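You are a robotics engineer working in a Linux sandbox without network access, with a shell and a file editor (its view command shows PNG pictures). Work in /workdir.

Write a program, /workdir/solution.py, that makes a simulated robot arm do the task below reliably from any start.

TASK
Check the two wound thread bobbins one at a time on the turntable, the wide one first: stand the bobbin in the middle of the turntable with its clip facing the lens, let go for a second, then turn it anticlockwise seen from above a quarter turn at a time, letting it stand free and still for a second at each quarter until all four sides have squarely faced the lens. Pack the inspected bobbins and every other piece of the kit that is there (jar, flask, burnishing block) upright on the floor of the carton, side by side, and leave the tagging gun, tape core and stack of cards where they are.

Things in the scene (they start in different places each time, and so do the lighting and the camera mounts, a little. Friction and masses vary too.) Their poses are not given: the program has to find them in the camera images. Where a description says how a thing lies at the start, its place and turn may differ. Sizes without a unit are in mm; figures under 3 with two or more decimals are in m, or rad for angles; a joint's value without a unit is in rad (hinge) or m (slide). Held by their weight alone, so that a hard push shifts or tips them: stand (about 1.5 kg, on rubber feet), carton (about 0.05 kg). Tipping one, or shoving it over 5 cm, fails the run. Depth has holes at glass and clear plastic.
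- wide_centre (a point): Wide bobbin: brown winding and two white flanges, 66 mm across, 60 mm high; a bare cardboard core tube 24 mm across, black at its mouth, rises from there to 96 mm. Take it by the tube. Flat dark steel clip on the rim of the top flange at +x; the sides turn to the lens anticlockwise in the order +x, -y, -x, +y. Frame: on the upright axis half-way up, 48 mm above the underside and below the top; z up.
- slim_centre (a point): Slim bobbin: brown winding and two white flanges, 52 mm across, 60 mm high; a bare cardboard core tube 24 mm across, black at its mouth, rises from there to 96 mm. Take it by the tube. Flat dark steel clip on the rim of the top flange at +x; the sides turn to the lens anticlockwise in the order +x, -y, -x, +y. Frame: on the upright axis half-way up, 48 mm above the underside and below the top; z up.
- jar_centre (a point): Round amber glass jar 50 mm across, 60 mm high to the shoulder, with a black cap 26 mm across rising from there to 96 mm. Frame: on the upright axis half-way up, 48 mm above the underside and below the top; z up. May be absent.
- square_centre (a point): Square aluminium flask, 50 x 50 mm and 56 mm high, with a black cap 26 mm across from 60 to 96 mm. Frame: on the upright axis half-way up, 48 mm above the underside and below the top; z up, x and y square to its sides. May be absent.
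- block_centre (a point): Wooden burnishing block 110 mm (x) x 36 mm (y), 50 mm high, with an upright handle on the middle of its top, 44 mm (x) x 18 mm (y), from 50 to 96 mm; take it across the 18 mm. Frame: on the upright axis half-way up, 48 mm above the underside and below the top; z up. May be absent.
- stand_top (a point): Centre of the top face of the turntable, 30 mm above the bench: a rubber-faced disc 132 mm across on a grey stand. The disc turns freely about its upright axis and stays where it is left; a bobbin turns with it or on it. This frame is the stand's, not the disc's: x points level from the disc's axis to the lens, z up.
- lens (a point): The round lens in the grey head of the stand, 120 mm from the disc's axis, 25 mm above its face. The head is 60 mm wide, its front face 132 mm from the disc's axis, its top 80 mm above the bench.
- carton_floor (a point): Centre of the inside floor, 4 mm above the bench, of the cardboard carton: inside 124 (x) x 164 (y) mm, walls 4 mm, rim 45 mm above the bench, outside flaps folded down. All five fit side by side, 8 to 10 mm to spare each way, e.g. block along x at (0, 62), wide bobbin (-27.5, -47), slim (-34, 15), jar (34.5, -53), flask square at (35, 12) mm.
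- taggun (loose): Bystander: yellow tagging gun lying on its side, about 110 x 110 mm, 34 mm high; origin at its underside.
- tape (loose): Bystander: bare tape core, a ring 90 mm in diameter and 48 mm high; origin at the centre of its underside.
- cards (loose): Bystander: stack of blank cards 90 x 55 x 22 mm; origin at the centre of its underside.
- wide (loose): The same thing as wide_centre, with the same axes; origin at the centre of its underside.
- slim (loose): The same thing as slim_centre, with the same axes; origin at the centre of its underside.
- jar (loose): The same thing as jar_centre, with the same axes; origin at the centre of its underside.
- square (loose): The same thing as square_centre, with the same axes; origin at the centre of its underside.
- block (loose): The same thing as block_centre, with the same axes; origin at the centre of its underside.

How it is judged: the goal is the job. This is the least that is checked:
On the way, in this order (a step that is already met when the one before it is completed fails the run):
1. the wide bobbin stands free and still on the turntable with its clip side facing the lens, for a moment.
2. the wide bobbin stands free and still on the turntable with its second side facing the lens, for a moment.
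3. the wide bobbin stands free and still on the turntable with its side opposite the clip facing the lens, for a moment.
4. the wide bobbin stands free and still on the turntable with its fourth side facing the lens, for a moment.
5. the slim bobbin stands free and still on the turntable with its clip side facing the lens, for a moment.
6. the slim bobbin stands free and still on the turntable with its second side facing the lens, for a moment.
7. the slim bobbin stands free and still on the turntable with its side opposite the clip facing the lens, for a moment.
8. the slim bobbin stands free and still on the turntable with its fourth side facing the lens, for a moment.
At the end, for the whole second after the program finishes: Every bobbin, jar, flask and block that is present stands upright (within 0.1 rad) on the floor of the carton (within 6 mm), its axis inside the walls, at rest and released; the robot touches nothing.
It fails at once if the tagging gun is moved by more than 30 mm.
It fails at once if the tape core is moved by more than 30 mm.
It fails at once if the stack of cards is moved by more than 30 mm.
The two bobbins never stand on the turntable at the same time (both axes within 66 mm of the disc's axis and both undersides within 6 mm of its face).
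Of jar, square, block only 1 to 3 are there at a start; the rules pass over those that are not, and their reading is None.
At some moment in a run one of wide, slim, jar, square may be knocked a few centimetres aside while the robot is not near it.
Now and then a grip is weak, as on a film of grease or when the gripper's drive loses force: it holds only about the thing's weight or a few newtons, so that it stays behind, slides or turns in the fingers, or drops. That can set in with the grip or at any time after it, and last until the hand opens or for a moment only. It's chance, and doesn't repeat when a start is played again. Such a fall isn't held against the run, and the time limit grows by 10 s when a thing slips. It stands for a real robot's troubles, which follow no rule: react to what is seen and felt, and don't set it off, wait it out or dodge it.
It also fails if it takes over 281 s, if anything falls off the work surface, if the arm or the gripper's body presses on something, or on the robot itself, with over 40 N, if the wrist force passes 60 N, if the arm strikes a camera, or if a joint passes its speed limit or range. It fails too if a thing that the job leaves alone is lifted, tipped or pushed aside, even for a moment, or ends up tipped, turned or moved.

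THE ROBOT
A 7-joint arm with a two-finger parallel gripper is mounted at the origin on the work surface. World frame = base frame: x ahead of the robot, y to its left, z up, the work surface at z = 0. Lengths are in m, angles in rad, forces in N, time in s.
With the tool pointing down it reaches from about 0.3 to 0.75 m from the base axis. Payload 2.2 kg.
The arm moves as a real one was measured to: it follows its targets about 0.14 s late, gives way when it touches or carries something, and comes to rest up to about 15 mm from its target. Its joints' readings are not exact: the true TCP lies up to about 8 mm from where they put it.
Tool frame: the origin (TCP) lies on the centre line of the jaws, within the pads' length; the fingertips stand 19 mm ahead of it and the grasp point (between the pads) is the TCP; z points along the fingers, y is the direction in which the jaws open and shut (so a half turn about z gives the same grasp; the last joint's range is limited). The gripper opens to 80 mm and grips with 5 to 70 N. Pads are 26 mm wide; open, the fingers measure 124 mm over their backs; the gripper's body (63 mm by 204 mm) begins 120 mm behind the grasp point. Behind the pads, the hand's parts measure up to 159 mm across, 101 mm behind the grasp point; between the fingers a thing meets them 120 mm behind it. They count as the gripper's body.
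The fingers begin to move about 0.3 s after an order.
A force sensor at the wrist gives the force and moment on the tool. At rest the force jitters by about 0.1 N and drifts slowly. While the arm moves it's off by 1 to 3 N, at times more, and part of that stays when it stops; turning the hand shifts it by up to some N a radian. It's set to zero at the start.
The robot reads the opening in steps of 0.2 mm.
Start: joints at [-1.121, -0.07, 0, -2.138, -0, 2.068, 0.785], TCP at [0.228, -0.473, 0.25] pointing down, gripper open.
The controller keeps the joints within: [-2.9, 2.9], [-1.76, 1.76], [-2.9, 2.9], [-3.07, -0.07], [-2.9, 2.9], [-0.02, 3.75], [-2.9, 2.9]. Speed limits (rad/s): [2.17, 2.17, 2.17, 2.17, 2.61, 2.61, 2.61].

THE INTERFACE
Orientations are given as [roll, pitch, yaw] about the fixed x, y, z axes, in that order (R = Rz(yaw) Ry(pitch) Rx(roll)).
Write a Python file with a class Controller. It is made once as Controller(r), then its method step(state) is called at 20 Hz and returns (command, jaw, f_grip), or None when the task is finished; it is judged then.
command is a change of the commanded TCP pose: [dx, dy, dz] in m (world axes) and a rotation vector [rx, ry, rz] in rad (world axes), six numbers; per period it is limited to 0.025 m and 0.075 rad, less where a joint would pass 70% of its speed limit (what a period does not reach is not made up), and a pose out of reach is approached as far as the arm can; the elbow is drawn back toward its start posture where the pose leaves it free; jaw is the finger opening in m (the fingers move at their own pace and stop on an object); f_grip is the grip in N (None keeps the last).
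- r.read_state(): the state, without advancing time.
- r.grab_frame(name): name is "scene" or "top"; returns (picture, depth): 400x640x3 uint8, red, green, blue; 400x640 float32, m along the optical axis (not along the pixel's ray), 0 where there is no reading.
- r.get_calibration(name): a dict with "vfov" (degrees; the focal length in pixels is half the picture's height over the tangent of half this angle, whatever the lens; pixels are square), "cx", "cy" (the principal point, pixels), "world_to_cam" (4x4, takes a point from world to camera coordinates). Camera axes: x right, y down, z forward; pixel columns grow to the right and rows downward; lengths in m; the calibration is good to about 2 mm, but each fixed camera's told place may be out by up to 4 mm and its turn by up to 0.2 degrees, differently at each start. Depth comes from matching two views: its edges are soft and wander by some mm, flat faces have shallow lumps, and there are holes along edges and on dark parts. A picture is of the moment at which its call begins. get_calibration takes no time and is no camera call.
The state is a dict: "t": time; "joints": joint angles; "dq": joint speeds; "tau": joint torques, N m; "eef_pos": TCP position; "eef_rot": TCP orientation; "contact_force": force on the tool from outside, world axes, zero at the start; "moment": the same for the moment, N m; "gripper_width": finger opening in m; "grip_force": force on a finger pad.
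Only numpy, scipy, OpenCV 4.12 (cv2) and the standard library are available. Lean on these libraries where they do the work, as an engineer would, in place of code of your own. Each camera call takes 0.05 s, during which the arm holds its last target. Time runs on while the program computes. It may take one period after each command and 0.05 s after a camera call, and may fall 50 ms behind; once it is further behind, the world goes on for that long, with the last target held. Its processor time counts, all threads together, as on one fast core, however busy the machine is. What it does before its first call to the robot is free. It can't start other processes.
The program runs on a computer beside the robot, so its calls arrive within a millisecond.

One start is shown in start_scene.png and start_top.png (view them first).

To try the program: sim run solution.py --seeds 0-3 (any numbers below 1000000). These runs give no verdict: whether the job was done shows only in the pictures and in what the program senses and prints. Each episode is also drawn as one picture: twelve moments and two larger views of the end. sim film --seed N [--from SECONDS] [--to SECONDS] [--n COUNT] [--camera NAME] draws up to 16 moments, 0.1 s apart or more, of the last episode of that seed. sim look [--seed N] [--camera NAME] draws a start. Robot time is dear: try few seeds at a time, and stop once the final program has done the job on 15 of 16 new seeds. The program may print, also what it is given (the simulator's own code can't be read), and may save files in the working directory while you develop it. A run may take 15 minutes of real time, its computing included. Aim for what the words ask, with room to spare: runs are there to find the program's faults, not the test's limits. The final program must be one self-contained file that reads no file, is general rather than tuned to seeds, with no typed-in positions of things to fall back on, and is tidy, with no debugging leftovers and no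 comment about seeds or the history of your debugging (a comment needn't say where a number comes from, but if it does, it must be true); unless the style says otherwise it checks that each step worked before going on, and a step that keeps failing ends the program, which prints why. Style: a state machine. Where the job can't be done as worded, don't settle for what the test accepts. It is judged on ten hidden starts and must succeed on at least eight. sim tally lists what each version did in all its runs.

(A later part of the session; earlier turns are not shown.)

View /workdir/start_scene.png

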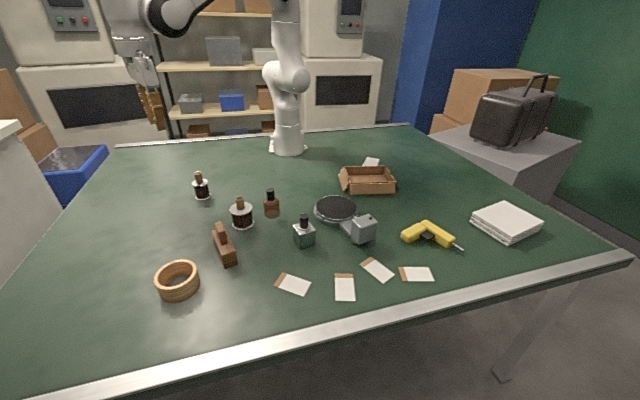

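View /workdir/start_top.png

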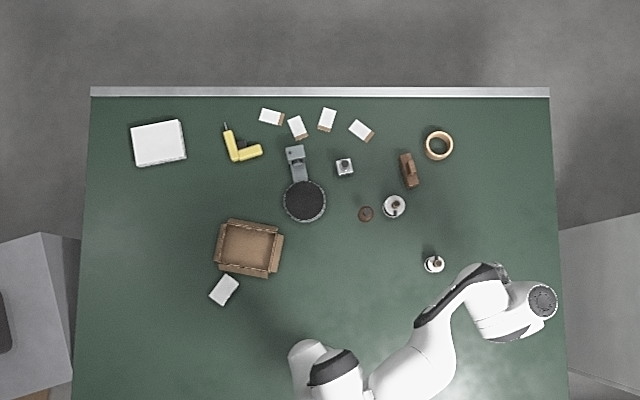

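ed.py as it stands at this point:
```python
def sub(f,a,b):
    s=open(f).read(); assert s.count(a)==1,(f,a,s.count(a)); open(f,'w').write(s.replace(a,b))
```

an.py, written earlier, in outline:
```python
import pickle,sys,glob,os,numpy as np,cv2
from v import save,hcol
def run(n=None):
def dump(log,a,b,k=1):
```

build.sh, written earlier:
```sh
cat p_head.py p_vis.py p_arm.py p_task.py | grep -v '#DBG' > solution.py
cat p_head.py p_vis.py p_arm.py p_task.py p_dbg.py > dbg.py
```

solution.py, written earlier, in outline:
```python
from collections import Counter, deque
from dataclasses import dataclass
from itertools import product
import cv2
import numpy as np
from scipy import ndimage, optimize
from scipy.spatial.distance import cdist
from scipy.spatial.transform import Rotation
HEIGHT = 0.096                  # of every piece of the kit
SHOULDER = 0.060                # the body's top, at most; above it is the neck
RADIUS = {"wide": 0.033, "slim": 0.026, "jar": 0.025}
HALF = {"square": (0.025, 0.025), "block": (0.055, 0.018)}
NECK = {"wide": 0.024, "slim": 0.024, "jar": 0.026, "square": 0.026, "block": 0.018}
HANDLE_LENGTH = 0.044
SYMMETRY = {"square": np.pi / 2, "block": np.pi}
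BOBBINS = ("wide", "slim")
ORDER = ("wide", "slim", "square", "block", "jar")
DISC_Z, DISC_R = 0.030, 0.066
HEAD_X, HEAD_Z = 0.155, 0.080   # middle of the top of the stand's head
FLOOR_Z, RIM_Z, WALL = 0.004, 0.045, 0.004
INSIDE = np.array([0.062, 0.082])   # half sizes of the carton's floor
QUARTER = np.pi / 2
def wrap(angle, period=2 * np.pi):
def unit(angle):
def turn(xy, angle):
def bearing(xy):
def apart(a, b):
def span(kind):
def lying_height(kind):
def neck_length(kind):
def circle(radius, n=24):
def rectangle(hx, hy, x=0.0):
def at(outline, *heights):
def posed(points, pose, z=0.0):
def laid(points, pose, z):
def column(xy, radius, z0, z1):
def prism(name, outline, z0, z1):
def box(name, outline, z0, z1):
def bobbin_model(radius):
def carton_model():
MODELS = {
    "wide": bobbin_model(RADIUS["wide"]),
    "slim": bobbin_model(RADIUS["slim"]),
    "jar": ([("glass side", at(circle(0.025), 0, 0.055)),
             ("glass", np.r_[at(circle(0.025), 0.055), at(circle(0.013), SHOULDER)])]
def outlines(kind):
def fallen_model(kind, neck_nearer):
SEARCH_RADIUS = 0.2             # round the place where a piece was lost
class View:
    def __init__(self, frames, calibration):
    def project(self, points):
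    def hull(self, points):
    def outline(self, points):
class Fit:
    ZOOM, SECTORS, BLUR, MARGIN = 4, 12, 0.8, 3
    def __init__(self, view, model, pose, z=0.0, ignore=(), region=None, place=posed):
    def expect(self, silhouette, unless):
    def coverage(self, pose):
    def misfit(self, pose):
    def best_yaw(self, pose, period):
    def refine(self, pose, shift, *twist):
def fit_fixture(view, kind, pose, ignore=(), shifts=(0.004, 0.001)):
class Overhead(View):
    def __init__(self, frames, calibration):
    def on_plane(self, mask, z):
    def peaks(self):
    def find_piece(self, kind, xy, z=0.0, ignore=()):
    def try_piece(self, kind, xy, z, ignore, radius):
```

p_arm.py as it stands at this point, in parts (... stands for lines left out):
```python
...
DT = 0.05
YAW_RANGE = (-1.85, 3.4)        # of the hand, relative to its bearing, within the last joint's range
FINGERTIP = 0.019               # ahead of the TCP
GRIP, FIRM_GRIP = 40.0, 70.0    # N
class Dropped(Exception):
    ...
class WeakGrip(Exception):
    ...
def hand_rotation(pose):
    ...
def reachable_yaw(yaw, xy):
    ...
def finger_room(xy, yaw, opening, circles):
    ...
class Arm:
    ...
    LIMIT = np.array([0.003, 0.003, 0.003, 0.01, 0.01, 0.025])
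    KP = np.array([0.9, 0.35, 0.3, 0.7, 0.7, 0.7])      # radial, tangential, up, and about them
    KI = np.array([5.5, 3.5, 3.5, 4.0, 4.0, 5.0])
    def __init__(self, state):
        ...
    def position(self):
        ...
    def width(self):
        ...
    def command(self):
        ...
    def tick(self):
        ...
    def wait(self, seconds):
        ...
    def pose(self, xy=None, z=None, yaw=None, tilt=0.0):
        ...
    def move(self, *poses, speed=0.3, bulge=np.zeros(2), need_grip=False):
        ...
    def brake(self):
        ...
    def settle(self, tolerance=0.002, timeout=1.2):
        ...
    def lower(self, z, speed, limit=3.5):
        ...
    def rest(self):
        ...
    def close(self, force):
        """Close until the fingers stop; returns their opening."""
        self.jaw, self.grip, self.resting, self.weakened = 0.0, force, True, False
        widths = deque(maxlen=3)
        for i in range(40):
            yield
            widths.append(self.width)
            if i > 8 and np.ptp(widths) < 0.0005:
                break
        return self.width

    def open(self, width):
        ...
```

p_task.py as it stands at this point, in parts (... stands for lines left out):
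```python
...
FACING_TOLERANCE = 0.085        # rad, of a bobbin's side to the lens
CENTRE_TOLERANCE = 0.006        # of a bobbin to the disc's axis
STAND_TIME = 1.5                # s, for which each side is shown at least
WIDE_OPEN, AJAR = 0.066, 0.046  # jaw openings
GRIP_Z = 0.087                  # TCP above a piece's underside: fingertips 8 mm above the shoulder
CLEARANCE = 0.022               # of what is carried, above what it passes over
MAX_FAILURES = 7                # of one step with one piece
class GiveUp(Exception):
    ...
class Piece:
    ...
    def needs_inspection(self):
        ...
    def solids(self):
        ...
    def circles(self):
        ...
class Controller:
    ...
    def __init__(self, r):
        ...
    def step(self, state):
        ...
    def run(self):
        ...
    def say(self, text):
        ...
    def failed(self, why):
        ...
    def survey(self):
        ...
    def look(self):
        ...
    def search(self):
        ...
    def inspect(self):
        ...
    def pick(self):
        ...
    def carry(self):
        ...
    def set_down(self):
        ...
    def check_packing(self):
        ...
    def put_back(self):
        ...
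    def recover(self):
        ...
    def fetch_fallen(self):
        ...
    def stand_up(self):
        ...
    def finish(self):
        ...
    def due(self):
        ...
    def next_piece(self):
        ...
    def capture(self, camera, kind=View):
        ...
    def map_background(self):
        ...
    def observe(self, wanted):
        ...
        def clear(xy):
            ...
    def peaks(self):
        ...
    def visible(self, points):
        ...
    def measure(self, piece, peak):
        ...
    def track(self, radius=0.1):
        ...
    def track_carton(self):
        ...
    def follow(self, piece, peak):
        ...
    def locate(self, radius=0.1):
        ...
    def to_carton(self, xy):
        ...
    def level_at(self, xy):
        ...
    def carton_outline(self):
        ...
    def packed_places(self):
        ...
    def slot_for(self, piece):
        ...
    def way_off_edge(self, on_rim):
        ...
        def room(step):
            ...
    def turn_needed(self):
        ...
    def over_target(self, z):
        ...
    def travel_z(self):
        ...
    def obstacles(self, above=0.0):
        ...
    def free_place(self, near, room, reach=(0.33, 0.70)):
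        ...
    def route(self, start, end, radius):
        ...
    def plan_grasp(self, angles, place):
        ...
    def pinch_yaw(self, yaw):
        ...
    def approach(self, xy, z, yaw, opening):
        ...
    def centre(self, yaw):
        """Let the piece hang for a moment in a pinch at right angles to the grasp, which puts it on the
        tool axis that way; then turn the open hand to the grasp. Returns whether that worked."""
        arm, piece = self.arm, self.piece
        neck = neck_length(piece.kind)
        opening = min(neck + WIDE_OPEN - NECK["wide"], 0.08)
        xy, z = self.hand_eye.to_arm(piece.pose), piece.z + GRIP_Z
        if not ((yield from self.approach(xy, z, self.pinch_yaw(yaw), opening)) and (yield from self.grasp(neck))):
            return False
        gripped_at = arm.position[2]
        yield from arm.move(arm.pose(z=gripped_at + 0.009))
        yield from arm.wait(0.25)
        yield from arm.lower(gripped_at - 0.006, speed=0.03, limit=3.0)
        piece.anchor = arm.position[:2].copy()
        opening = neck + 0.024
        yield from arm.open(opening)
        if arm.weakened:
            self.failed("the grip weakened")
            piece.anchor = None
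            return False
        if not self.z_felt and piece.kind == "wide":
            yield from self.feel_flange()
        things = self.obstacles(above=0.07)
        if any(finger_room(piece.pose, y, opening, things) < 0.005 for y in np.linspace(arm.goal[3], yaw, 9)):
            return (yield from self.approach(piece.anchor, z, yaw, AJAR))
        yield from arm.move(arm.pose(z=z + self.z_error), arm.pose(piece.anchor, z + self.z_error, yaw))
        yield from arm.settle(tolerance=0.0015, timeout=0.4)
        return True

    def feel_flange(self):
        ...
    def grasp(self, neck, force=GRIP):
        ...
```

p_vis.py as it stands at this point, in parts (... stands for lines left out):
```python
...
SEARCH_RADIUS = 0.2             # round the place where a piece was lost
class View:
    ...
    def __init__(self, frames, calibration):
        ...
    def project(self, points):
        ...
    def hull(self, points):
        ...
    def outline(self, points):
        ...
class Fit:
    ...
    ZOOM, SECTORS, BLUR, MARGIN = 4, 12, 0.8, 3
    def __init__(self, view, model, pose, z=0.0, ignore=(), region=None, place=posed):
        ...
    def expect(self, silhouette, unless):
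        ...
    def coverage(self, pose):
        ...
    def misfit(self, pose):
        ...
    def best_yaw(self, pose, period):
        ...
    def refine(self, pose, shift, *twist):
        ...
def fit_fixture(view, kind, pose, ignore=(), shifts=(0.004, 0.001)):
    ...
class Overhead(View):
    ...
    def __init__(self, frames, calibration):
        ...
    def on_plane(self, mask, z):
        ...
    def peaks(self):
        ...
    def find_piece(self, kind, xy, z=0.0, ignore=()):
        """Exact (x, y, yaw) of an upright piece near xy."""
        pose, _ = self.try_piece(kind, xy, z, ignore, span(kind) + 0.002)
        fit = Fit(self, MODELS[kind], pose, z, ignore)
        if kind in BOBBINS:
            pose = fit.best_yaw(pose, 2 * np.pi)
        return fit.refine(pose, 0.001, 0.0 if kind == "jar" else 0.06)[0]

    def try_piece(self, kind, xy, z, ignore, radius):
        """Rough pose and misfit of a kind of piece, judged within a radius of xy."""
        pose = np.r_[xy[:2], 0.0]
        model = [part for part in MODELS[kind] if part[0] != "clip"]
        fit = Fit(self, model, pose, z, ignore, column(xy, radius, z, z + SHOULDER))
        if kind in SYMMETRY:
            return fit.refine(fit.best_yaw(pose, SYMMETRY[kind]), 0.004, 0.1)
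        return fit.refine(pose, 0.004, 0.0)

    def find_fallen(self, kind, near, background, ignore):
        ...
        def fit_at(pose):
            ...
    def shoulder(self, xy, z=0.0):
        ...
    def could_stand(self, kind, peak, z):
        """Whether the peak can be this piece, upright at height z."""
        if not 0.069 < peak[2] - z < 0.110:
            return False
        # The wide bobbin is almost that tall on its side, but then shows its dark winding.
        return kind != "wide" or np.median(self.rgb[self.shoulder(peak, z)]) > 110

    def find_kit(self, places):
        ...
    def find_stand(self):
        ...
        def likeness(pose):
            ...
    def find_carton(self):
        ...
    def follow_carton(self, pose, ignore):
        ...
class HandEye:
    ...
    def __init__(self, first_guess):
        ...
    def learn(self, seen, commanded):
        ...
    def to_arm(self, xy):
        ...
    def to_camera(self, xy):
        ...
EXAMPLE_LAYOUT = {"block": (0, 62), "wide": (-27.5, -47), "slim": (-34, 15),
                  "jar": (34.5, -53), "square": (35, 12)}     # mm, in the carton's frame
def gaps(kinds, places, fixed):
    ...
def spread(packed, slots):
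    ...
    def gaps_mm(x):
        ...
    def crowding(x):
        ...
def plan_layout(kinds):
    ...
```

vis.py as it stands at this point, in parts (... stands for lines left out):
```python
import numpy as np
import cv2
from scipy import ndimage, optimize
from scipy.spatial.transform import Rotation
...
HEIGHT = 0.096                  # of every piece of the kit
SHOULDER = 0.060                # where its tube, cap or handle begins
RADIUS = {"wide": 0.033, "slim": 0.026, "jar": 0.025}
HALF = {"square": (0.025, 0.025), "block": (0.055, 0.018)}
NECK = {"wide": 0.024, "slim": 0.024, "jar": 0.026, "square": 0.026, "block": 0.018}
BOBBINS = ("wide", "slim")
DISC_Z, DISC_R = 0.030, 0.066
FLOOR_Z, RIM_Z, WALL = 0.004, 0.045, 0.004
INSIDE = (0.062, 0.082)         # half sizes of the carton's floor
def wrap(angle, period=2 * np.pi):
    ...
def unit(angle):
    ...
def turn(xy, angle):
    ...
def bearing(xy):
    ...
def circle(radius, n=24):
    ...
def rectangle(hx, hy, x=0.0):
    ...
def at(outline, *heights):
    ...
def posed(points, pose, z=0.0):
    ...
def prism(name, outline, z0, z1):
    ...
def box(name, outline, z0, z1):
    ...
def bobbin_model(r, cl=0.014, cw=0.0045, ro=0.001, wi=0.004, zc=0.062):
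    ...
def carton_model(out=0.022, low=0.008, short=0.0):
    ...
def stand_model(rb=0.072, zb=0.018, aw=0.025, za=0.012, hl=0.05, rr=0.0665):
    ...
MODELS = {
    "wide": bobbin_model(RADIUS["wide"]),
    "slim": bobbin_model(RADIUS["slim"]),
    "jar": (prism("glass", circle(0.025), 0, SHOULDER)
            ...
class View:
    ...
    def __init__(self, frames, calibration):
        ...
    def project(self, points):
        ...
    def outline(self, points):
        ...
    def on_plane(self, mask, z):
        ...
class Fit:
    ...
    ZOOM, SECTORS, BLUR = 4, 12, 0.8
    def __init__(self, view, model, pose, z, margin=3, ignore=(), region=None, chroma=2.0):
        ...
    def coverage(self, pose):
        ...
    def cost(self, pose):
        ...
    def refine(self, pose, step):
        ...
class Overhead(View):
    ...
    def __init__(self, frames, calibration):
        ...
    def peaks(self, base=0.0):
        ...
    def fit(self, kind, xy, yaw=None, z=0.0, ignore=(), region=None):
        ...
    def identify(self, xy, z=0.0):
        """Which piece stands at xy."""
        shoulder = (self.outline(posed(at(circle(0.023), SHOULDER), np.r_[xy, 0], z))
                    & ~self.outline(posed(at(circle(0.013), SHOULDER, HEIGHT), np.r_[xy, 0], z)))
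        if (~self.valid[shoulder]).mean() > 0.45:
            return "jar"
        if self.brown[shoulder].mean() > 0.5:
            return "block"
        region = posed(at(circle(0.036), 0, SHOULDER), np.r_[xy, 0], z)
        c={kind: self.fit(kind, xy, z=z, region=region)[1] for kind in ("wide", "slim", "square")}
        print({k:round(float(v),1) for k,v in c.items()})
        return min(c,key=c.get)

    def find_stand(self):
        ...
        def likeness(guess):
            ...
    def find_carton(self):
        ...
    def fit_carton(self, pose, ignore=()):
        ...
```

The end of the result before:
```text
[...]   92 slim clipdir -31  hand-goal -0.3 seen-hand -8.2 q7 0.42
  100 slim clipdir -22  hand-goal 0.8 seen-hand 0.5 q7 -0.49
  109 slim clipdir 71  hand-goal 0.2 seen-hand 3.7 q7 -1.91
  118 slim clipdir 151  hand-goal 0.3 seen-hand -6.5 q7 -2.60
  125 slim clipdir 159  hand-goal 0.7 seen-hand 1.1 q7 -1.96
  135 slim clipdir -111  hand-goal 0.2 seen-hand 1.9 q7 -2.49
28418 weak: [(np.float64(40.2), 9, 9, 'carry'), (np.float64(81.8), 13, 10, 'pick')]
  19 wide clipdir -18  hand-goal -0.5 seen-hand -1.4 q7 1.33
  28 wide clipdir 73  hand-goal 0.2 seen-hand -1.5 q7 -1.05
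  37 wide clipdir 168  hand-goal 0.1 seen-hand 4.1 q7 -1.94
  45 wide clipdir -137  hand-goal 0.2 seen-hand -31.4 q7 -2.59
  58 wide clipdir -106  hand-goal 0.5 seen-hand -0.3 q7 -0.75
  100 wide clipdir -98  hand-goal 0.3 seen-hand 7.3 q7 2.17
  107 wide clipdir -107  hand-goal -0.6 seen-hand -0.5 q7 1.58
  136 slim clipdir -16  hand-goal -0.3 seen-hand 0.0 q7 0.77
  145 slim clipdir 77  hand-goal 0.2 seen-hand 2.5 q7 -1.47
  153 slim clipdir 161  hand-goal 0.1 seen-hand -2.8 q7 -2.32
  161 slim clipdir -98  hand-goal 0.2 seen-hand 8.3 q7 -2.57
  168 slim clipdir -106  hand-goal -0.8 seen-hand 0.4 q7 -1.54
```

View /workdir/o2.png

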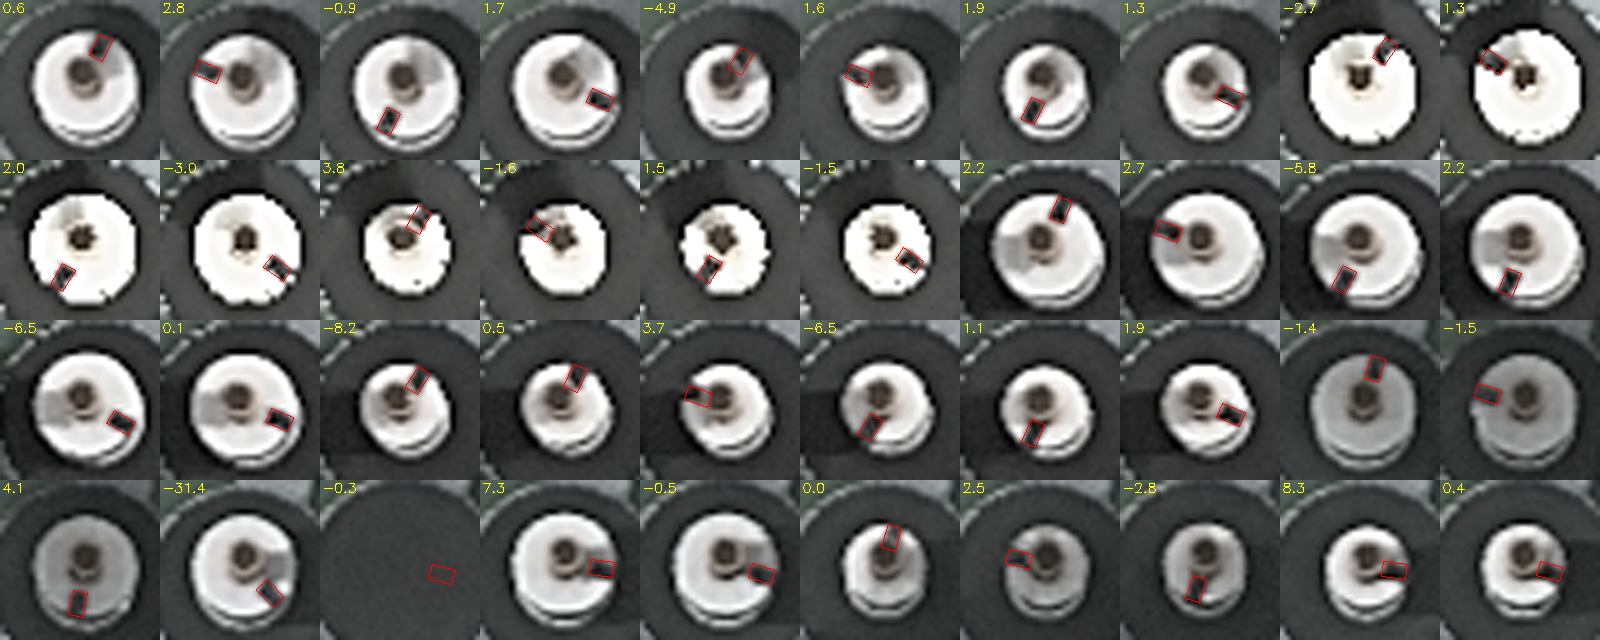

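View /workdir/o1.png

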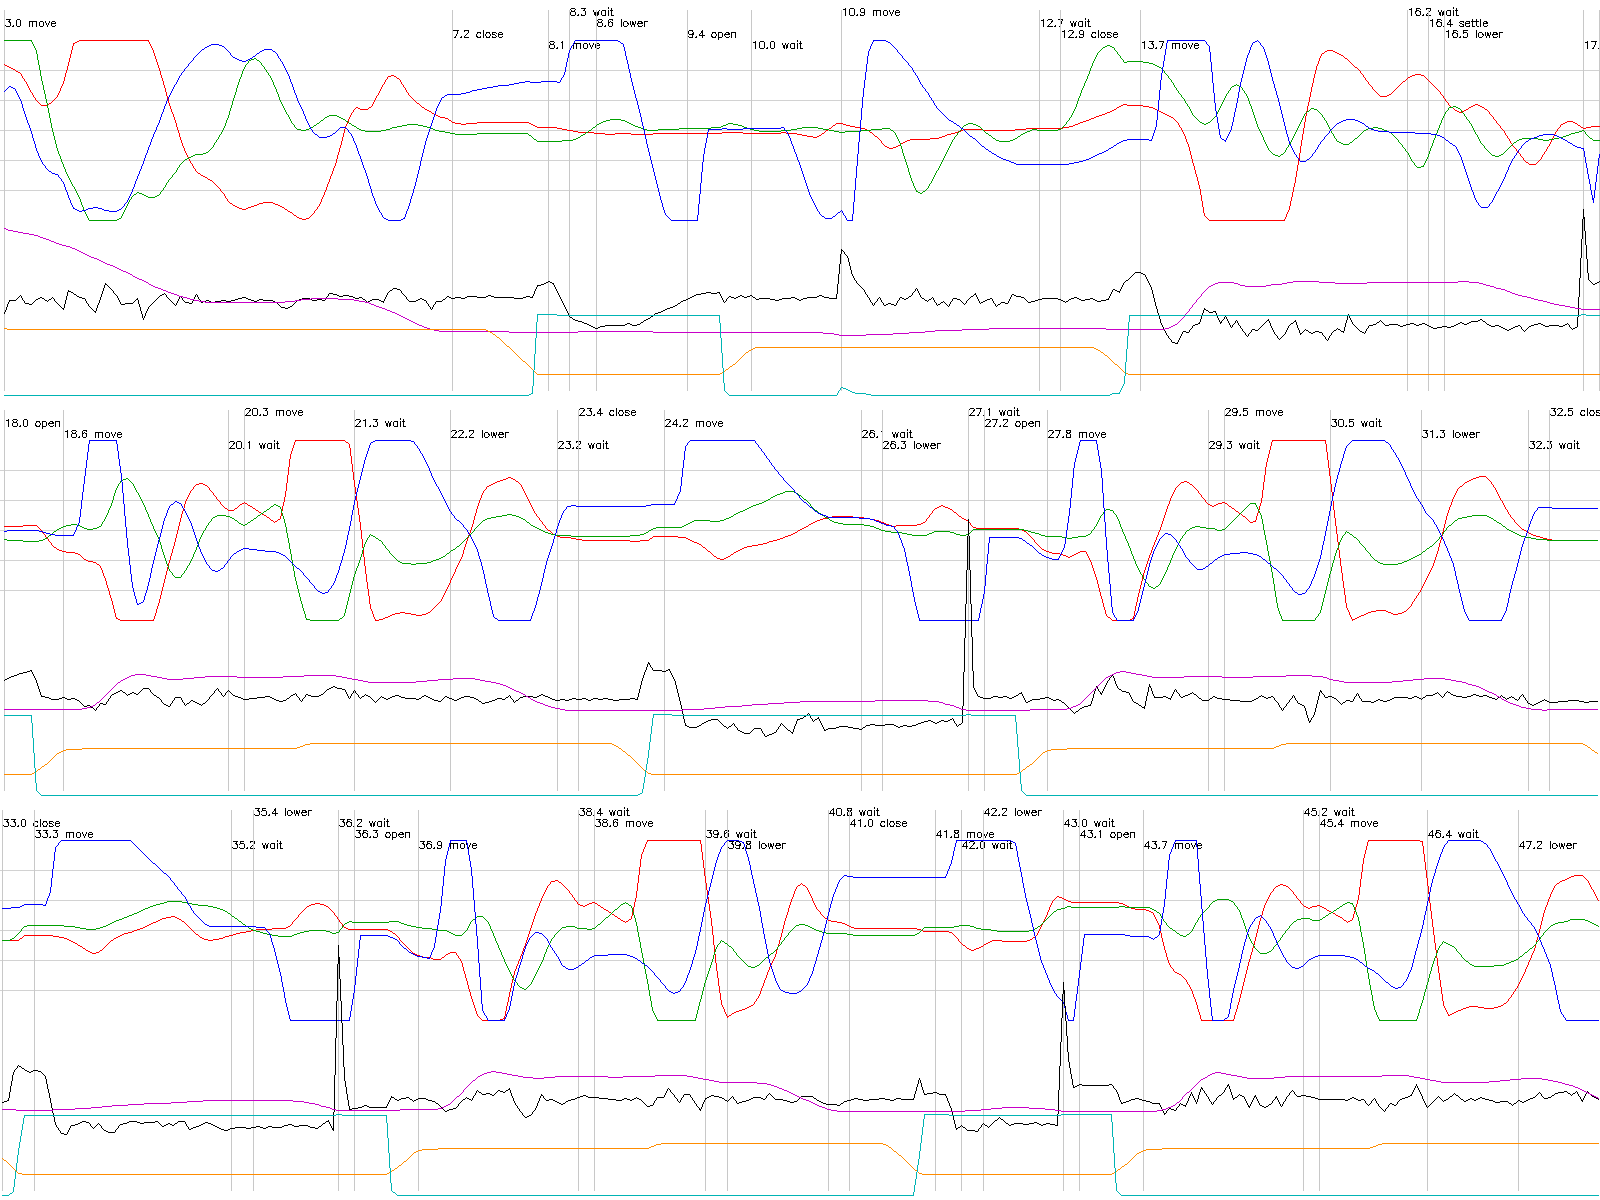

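```bash
cd /workdir; python3 - <<'E'
from ed import sub
sub('p_arm.py','self.jaw, self.grip, self.resting, self.weakened = 0.0, force, True, False','self.jaw, self.grip, self.weakened = 0.0, force, False')
sub('p_arm.py','''            widths.append(self.width)
''','''            self.resting |= self.state["grip_force"] > 3.0
            widths.append(self.width)
''')
sub('p_task.py','gripped_at + 0.009','gripped_at + 0.011')
E
sh build.sh; (cat dbg.py; cat <<'E'

_D=Controller
class Controller(_D):
    def look(s):
        s.locate(); return None
        yield
    def say(s,t):
        if 'loc' not in t: super().say(t)
E
) > surv.py; sim run surv.py --seeds 100-129 > r1.txt; grep -E 'found|giving|Trace|Error|can' r1.txt | sort | uniq -c; grep -o 'run_[0-9_]*' r1.txt > list.txt
cat > t8.py <<'E'
from an import *
from solution import *
tiles=[];R=[]
for n in open('list.txt').read().split():
    log,fr,ev=run(n[4:]); e=[e for t,e in ev if isinstance(e,tuple)][0]; f=fr[0]; V=Overhead([f[2:4]],f[4]); o=np.array([150,110])
    im=cv2.resize(f[2][110:310,150:500],None,fx=1.5,fy=1.5,interpolation=cv2.INTER_CUBIC); px=lambda P:((V.project(P)-o+.5)*1.5).astype(np.int32)
    cv2.polylines(im,[px(posed(at(rectangle(*INSIDE),.045),e[4]))],True,(0,0,255)); cv2.polylines(im,[px(posed(at(circle(.066),.03),e[3])),px(posed(at(rectangle(.023,.03,.155),.08),e[3]))],True,(255,255,0))
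    for k,p,z,_ in e[5]:
        cv2.polylines(im,[px(posed(at(outlines(k)[0]*1.15,.055),p))],True,(255,0,0)); cv2.putText(im,k[:2],tuple(map(int,px(posed(np.array([[0,0,.06]]),p))[0]+[14,-12])),0,.45,(0,255,255))
        if k in BOBBINS: cv2.polylines(im,[px(posed(np.array([[.036,0,.06],[.055,0,.06]]),p))],False,(255,0,255),2)
        sh=V.shoulder(p); pk=min(V.peaks(),key=lambda q:apart(q,p)); sh=V.shoulder(pk); R.append((k,V.brown[sh].mean(),(~V.valid[sh]).mean(),np.median(V.rgb[sh]),pk[2],np.hypot(*p[:2])))
    tiles.append(im)
for k in ORDER: a=np.array([r[1:] for r in R if r[0]==k]); print(k,len(a),'brown,hole,bright,peak,r min',a.min(0).round(3),'max',a.max(0).round(3))
for j in (0,1): save(f'o{j+1}.png',np.vstack([np.hstack(tiles[i:i+3]) for i in range(15*j,15*j+15,3)]))
for n in ('28418','28310','28304','26912','27350'):
    log,fr,ev=run(n); up=[];ly=[]
    for i,(t,e) in enumerate(ev):
        if isinstance(e,tuple) and e[2]=='wide':
            f=fr[e[1]]; V=Overhead([f[2:4]],f[4]); q=[q for q in e[5] if q[0]=='wide'][0]; pk=min(V.peaks(),key=lambda p:apart(p,q[1]))
            if apart(pk,q[1])<.02: sh=V.shoulder(pk,q[2]); up.append((V.brown[sh].mean(),np.median(V.rgb[sh])))
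        if isinstance(e,str) and 'fallen' in e and 'wide' in ev[i-1][1]:
            p=np.array(e.split('[')[1].split(']')[0].split(),float); sh=V.shoulder(p); ly.append((round(V.brown[sh].mean(),2),np.median(V.rgb[sh])))
    print(n,np.min(up,0),np.max(up,0),ly)
E
OMP_NUM_THREADS=1 python3 t8.py
```

View /workdir/o1.png

View /workdir/o2.png

```text
      4        1.1 s  found wide, slim, jar
      3        1.1 s  found wide, slim, square
      2        1.1 s  found wide, slim, square, jar
wide 30 brown,hole,bright,peak,r min [0.00e+00 0.00e+00 1.84e+02 8.10e-02 4.37e-01] max [1.41e-01 2.60e-02 2.49e+02 9.50e-02 7.07e-01]
slim 30 brown,hole,bright,peak,r min [0.00e+00 0.00e+00 1.64e+02 8.10e-02 4.41e-01] max [1.01e-01 7.20e-02 2.55e+02 9.50e-02 7.09e-01]
square 18 brown,hole,bright,peak,r min [0.00e+00 0.00e+00 1.38e+02 8.30e-02 4.37e-01] max [0.00e+00 3.40e-02 2.55e+02 9.90e-02 7.13e-01]
block 21 brown,hole,bright,peak,r min [ 0.676  0.    75.5    0.08   0.419] max [9.76e-01 2.20e-01 1.62e+02 9.10e-02 7.09e-01]
jar 18 brown,hole,bright,peak,r min [ 0.506  0.724 62.     0.085  0.441] max [8.83e-01 1.00e+00 9.80e+01 9.50e-02 7.06e-01]
28418 [  0. 139.] [  0. 229.] [(np.float64(0.83), np.float32(66.0))]
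28310 [  0. 221.] [2.06185567e-02 2.48000000e+02] []
28304 [1.11111111e-02 1.79000000e+02] [1.28712871e-01 2.38000000e+02] []
26912 [  0. 184.] [6.52173913e-02 2.39000000e+02] [(np.float64(0.93), np.float32(78.0))]
27350 [  0. 230.] [3.61445783e-02 2.34000000e+02] [(np.float64(0.52), np.float32(70.0)), (np.float64(0.94), np.float32(64.0))]
```

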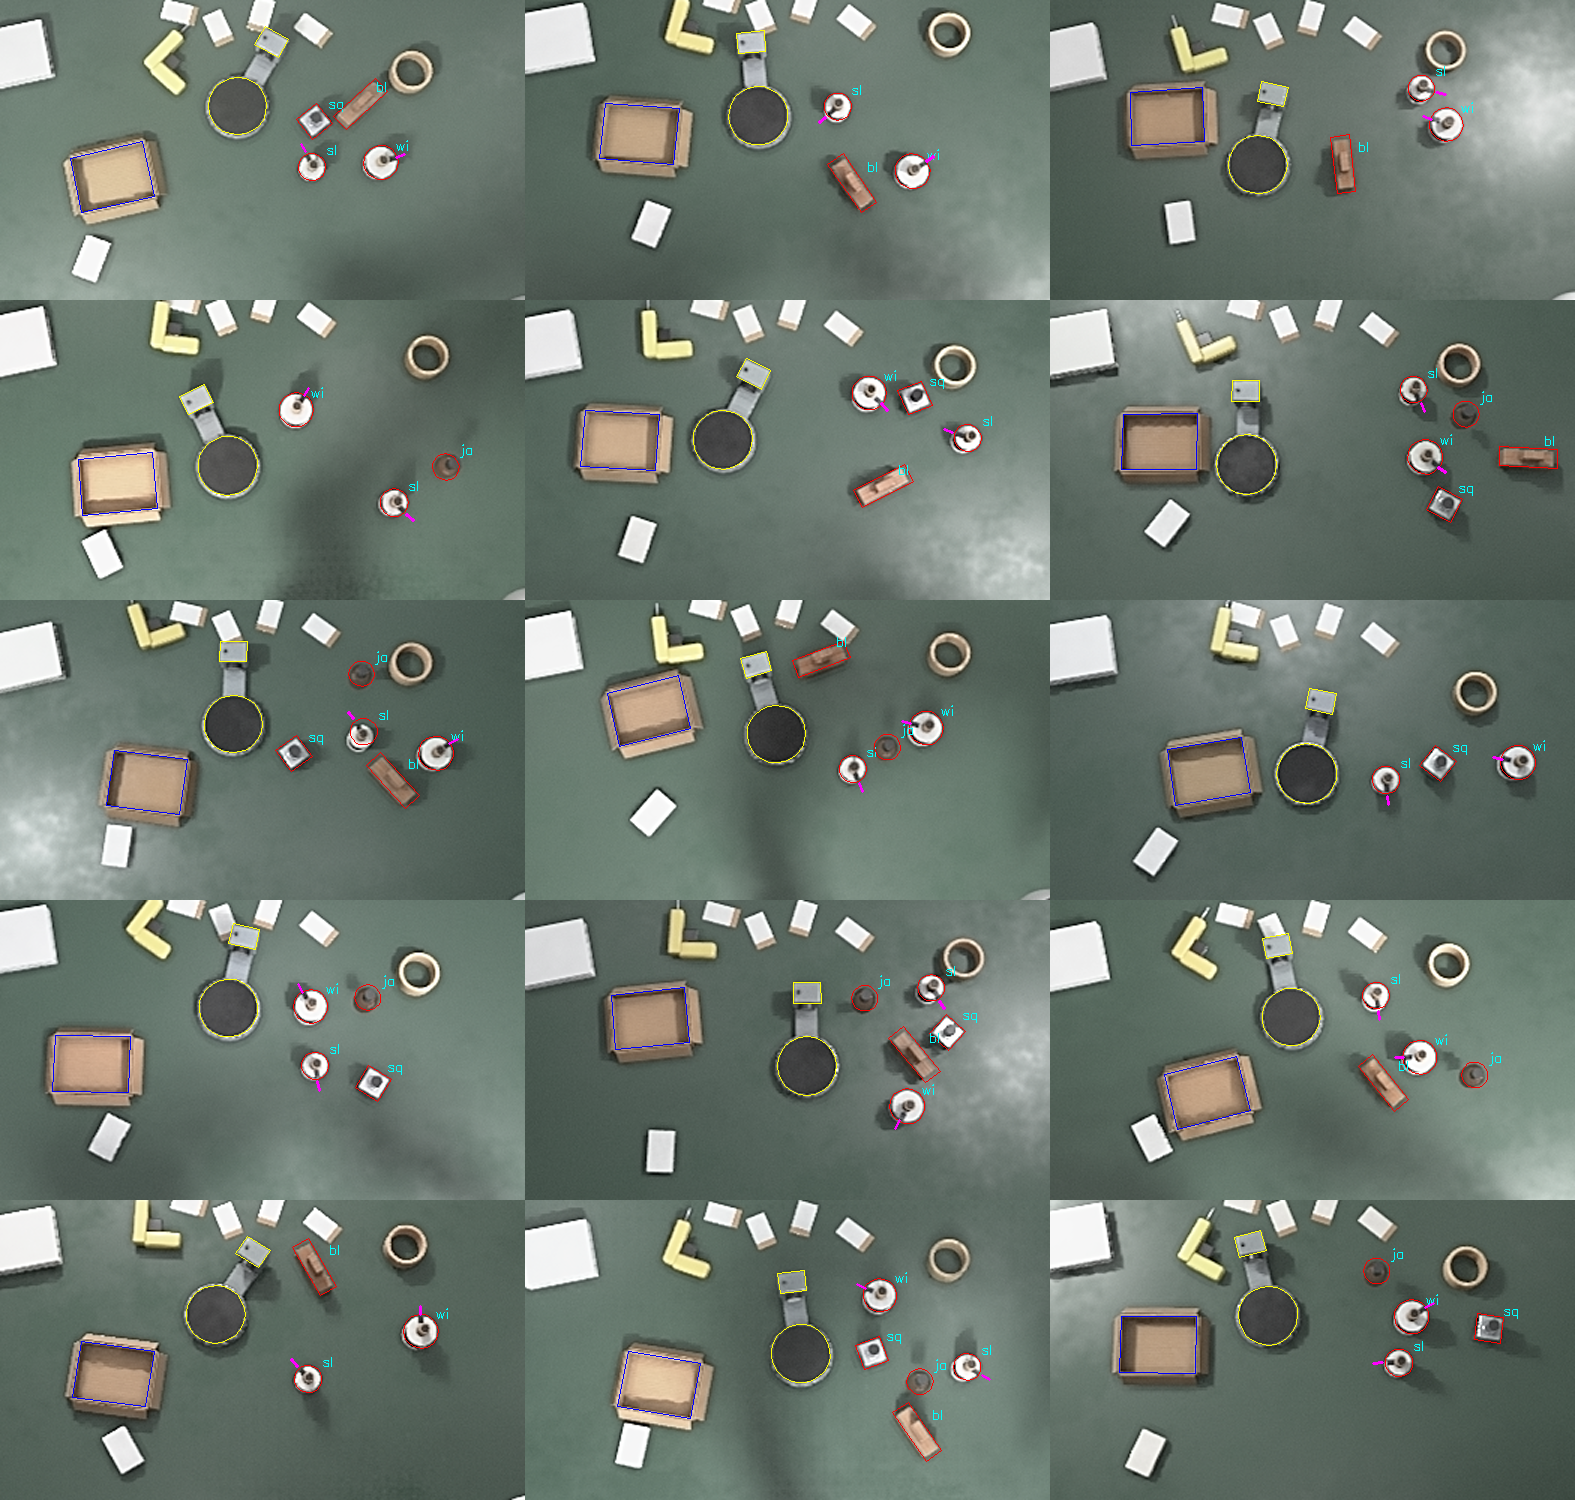

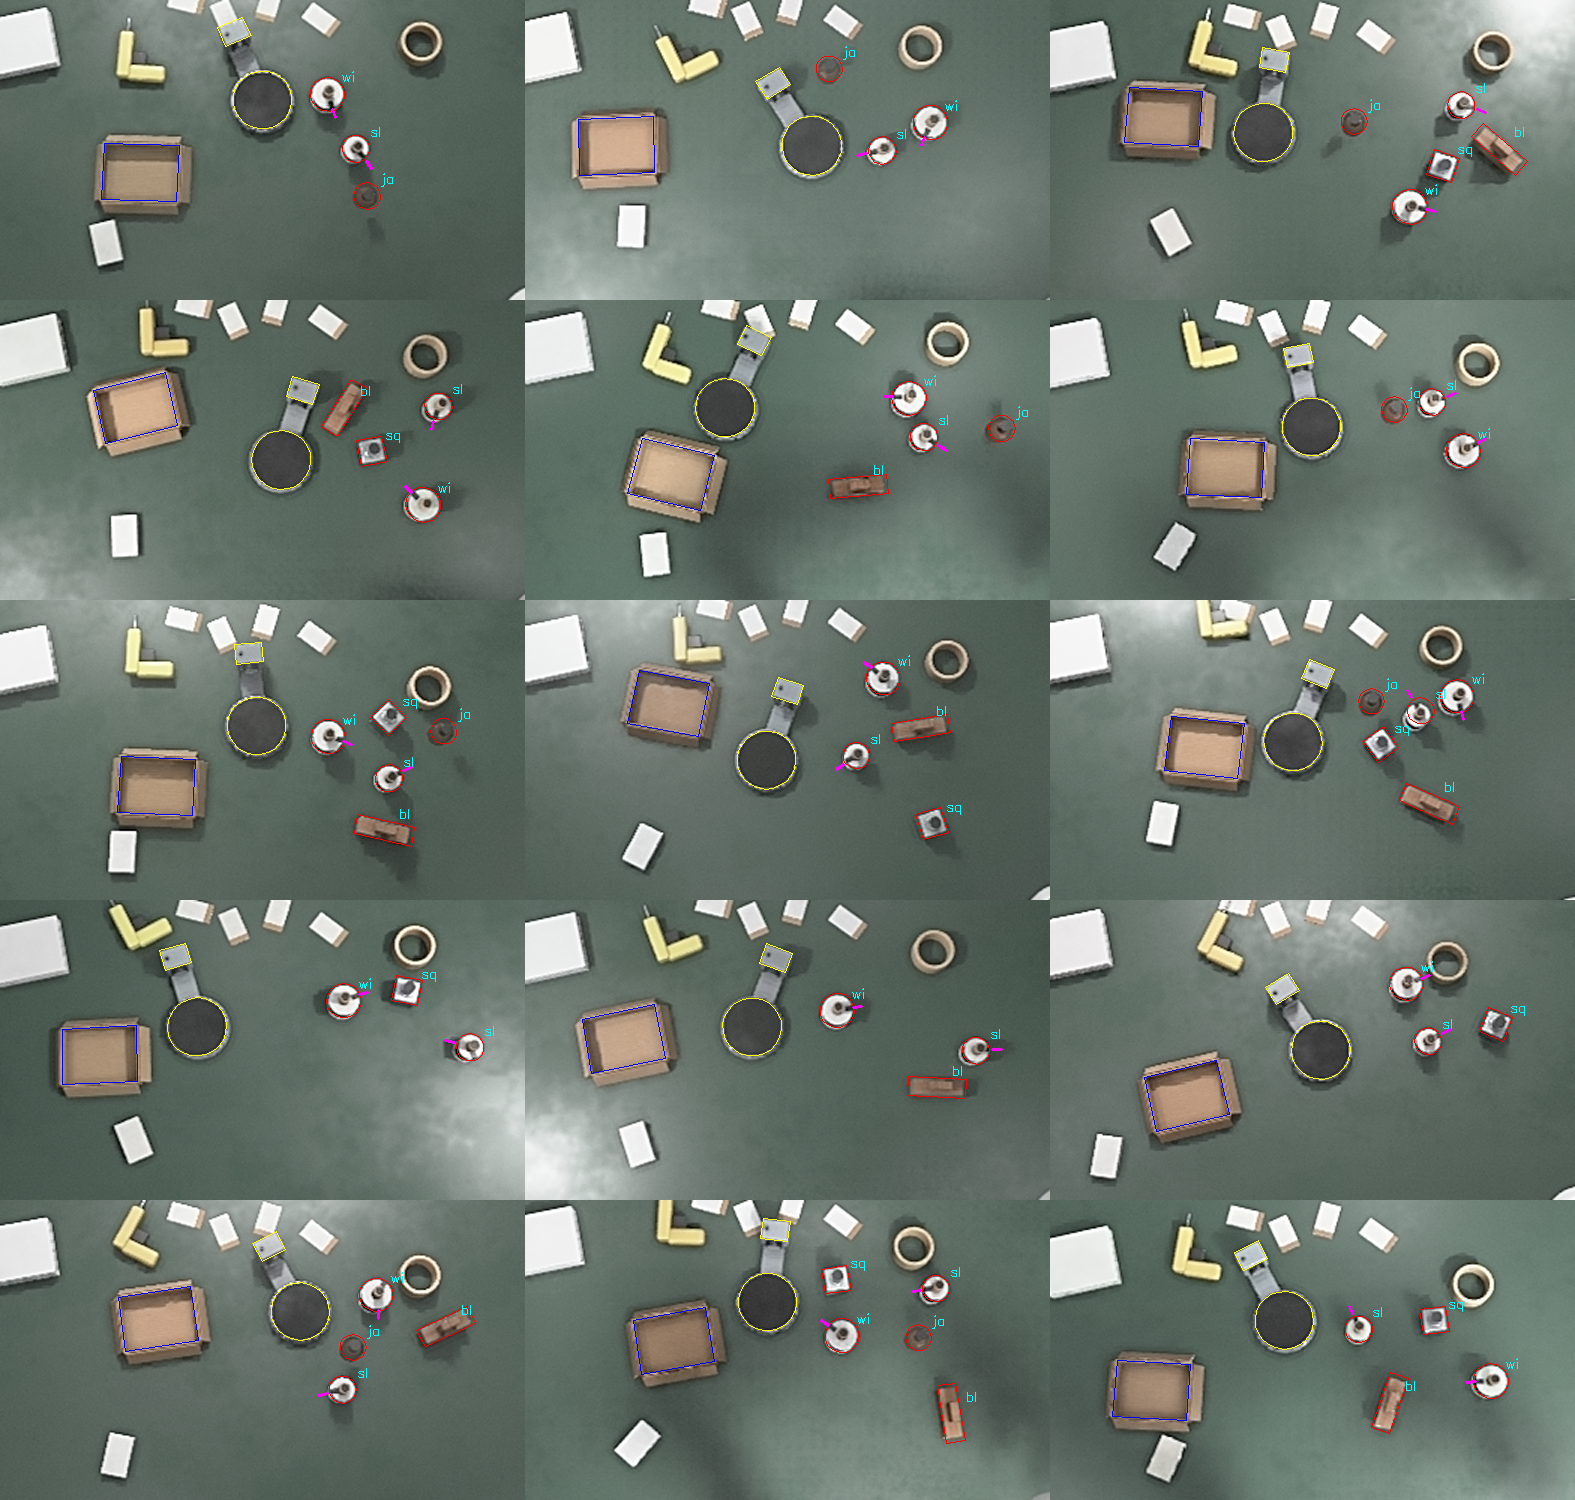

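```bash
cd /workdir; python3 - <<'E'
from ed import sub
sub('p_vis.py','''        # The wide bobbin is almost that tall on its side, but then shows its dark winding.
        return kind != "wide" or np.median(self.rgb[self.shoulder(peak, z)]) > 110''','''        # The wide bobbin is almost that tall on its side, but then shows its brown winding.
        return kind != "wide" or self.brown[self.shoulder(peak, z)].mean() < 0.4''')
sub('p_vis.py','self.brown[shoulder].mean() > 0.5','self.brown[shoulder].mean() > 0.4')
E
sh build.sh; cat > t9.py <<'E'
from an import *
from solution import *
import time
tiles=[];bad=0;tot=0;tt=0
for n in open('list.txt').read().split()[int(sys.argv[1])::3]:
    log,fr,ev=run(n[4:]); e=[e for t,e in ev if isinstance(e,tuple)][0]; f=fr[0]; V=Overhead([f[2:4]],f[4])
    for k,p,z,_ in e[5]:
        pk=min(V.peaks(),key=lambda q:apart(q,p))[:2]; t0=time.process_time()
        ps=[V.find_piece(k,pk+d) for d in ([0,0],[.004,0],[-.004,0],[0,.004],[0,-.004])]; tt+=time.process_time()-t0
        m=np.median(ps,0); per=SYMMETRY.get(k,2*np.pi)
        d=[apart(q,m) for q in ps]; a=[abs(wrap(q[2]-ps[0][2],per)) for q in ps]; tot+=1
        if max(d)>.0012 or max(a)>(.12 if k in BOBBINS else .05):
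            F=Fit(V,MODELS[k],ps[0],region=column(pk,span(k)+.004,0,.06)); print(n,k,np.round(d,4)*1e3,np.degrees(a).round(),[round(float(F.misfit(q)),1) for q in ps])
print(tot,tt/tot/5)
E
for i in 0 1 2; do OMP_NUM_THREADS=1 python3 t9.py $i > q$i.txt & done; wait; cat q?.txt
```

```text
run_28508_20996 jar [ 0.  10.6  0.1  0.5 10.6] [0. 0. 0. 0. 0.] [2.2, 1.7, 2.2, 2.2, 1.7]
run_28530_21814 slim [ 0.   0.8 13.4  0.1  1. ] [  0.  10.  27.   0. 121.] [13.2, 13.7, 3.9, 13.2, 13.6]
run_28530_21814 square [ 0.1 10.2  0.1  0.2  0.1] [0. 0. 0. 1. 0.] [5.4, 11.7, 5.3, 5.3, 5.3]
run_28636_26012 wide [0.1 0.1 0.2 0.3 0. ] [  0.   3.   1. 140. 140.] [6.4, 6.3, 6.4, 6.1, 6.0]
38 0.14624318363157895
run_28534_21817 block [ 0.2 17.1  0.   0.   0.1] [ 0. 13.  0.  0.  0.] [9.0, 11.2, 9.0, 9.0, 9.0]
run_28551_22628 block [1.1 1.2 0.9 0.  0.3] [0. 0. 0. 0. 0.] [9.5, 9.5, 9.5, 9.5, 9.5]
run_28587_24162 jar [0.  0.1 8.8 0.  0. ] [0. 0. 0. 0. 0.] [1.0, 1.0, 1.2, 1.0, 1.0]
40 0.14661557744499992
run_28510_20995 slim [ 0.1  0.3  0.   0.1 12.7] [  0.   2.   1.   0. 111.] [6.7, 6.8, 6.8, 6.8, 14.1]
run_28586_24192 slim [ 0.1 17.7  0.1  0.4  0.2] [  0. 111.   0.   1.   0.] [5.5, 13.2, 5.5, 5.6, 5.5]
run_28607_24967 slim [0.1 0.3 0.2 0.1 0. ] [ 0.  1.  2. 71. 70.] [6.3, 6.2, 6.2, 6.6, 6.5]
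run_28614_25074 slim [ 1.2  0.8 11.9 11.3  0. ] [ 0.  0. 27. 27.  0.] [14.2, 14.1, 7.1, 7.0, 14.0]
39 0.13795351380512816
```

```bash
cd /workdir; python3 - <<'E'
from ed import sub
sub('p_vis.py','''        if kind in SYMMETRY:
            return fit.refine(fit.best_yaw(pose, SYMMETRY[kind]), 0.004, 0.1)
        return fit.refine(pose, 0.004, 0.0)
''','''        twist = 0.0
        if kind in SYMMETRY:
            pose, twist = fit.best_yaw(pose, SYMMETRY[kind]), 0.1
        starts = [pose + (x, y, 0) for x, y in product(np.linspace(-0.009, 0.009, 7), repeat=2)]
        starts.sort(key=fit.misfit)
        return min((fit.refine(start, 0.002, twist) for start in starts[:2]), key=lambda result: result[1])
''')
sub('p_vis.py','span(kind) + 0.002)','span(kind) + 0.004)')
E
sh build.sh; for i in 0 1 2; do OMP_NUM_THREADS=1 python3 t9.py $i > q$i.txt & done; wait; cat q?.txt
OMP_NUM_THREADS=1 python3 -c "
from an import *
from solution import *
T=[]
for n,k in (('28636_26012','wide'),('28607_24967','slim'),('28530_21814','slim'),('28508_20996','jar')):
    log,fr,ev=run(n); e=[e for t,e in ev if isinstance(e,tuple)][0]; f=fr[0]; V=Overhead([f[2:4]],f[4]); p=[q[1] for q in e[5] if q[0]==k][0]
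    pk=min(V.peaks(),key=lambda q:apart(q,p)); p=V.find_piece(k,pk); F=Fit(V,MODELS[k],p); print(np.degrees(p[2]),[round(float(F.misfit(np.r_[p[:2],a])),1) for a in np.radians(np.arange(0,360,10))])
    c=V.project(np.r_[p[:2],.06][None])[0].astype(int)-18; im=cv2.resize(f[2][c[1]:c[1]+36,c[0]:c[0]+36],None,fx=10,fy=10,interpolation=cv2.INTER_CUBIC)
    for nm,P in MODELS[k]:
        if nm in('clip','flange','glass','cap'): cv2.polylines(im,[((V.hull(posed(P,p))-c+.5)*10).astype(np.int32)],True,(255,0,0))
    T.append(im)
save('o2.png',np.hstack(T))"
```

View /workdir/o2.png

```text
run_28589_24195 block [0.7 0.2 0.  1.2 0.8] [0. 0. 0. 0. 1.] [4.7, 4.7, 4.8, 4.7, 4.7]
run_28636_26012 wide [0.2 0.  0.1 0.  0.1] [  0. 141.   0. 141.   0.] [6.1, 6.4, 5.9, 6.4, 6.0]
38 0.2784309498894737
40 0.29132936202000004
39 0.2890790781282052
324.4122109746725 [11.6, 12.1, 12.0, 12.1, 12.2, 12.0, 12.1, 12.3, 12.2, 12.2, 12.3, 12.2, 12.2, 12.2, 11.6, 11.4, 10.5, 9.0, 7.9, 7.6, 8.0, 9.1, 10.3, 11.0, 11.6, 11.8, 11.8, 12.0, 11.8, 11.4, 10.8, 9.5, 7.6, 7.5, 9.5, 10.9]
-0.6105360455830763 [7.5, 7.5, 7.7, 7.9, 8.6, 9.7, 10.3, 11.2, 11.8, 12.0, 12.1, 12.5, 12.5, 12.5, 12.6, 12.5, 12.7, 12.9, 12.9, 12.8, 13.2, 12.9, 12.8, 12.9, 12.6, 12.4, 11.5, 9.5, 7.8, 7.3, 8.4, 9.3, 9.5, 9.1, 8.6, 8.0]
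9.72312760471814 [6.0, 4.3, 6.2, 8.5, 10.2, 11.1, 11.4, 11.7, 11.7, 11.8, 11.7, 11.5, 11.5, 11.4, 11.0, 11.0, 11.0, 10.8, 10.8, 10.8, 10.6, 10.6, 10.6, 10.2, 9.7, 9.1, 8.3, 7.8, 7.9, 7.9, 8.2, 8.6, 8.8, 9.1, 9.0, 7.8]
0.0 [2.1, 2.1, 2.1, 2.1, 2.1, 2.1, 2.1, 2.1, 2.1, 2.1, 2.1, 2.1, 2.1, 2.1, 2.1, 2.1, 2.1, 2.1, 2.1, 2.1, 2.1, 2.1, 2.1, 2.1, 2.1, 2.1, 2.1, 2.1, 2.1, 2.1, 2.1, 2.1, 2.1, 2.1, 2.1, 2.1]
```

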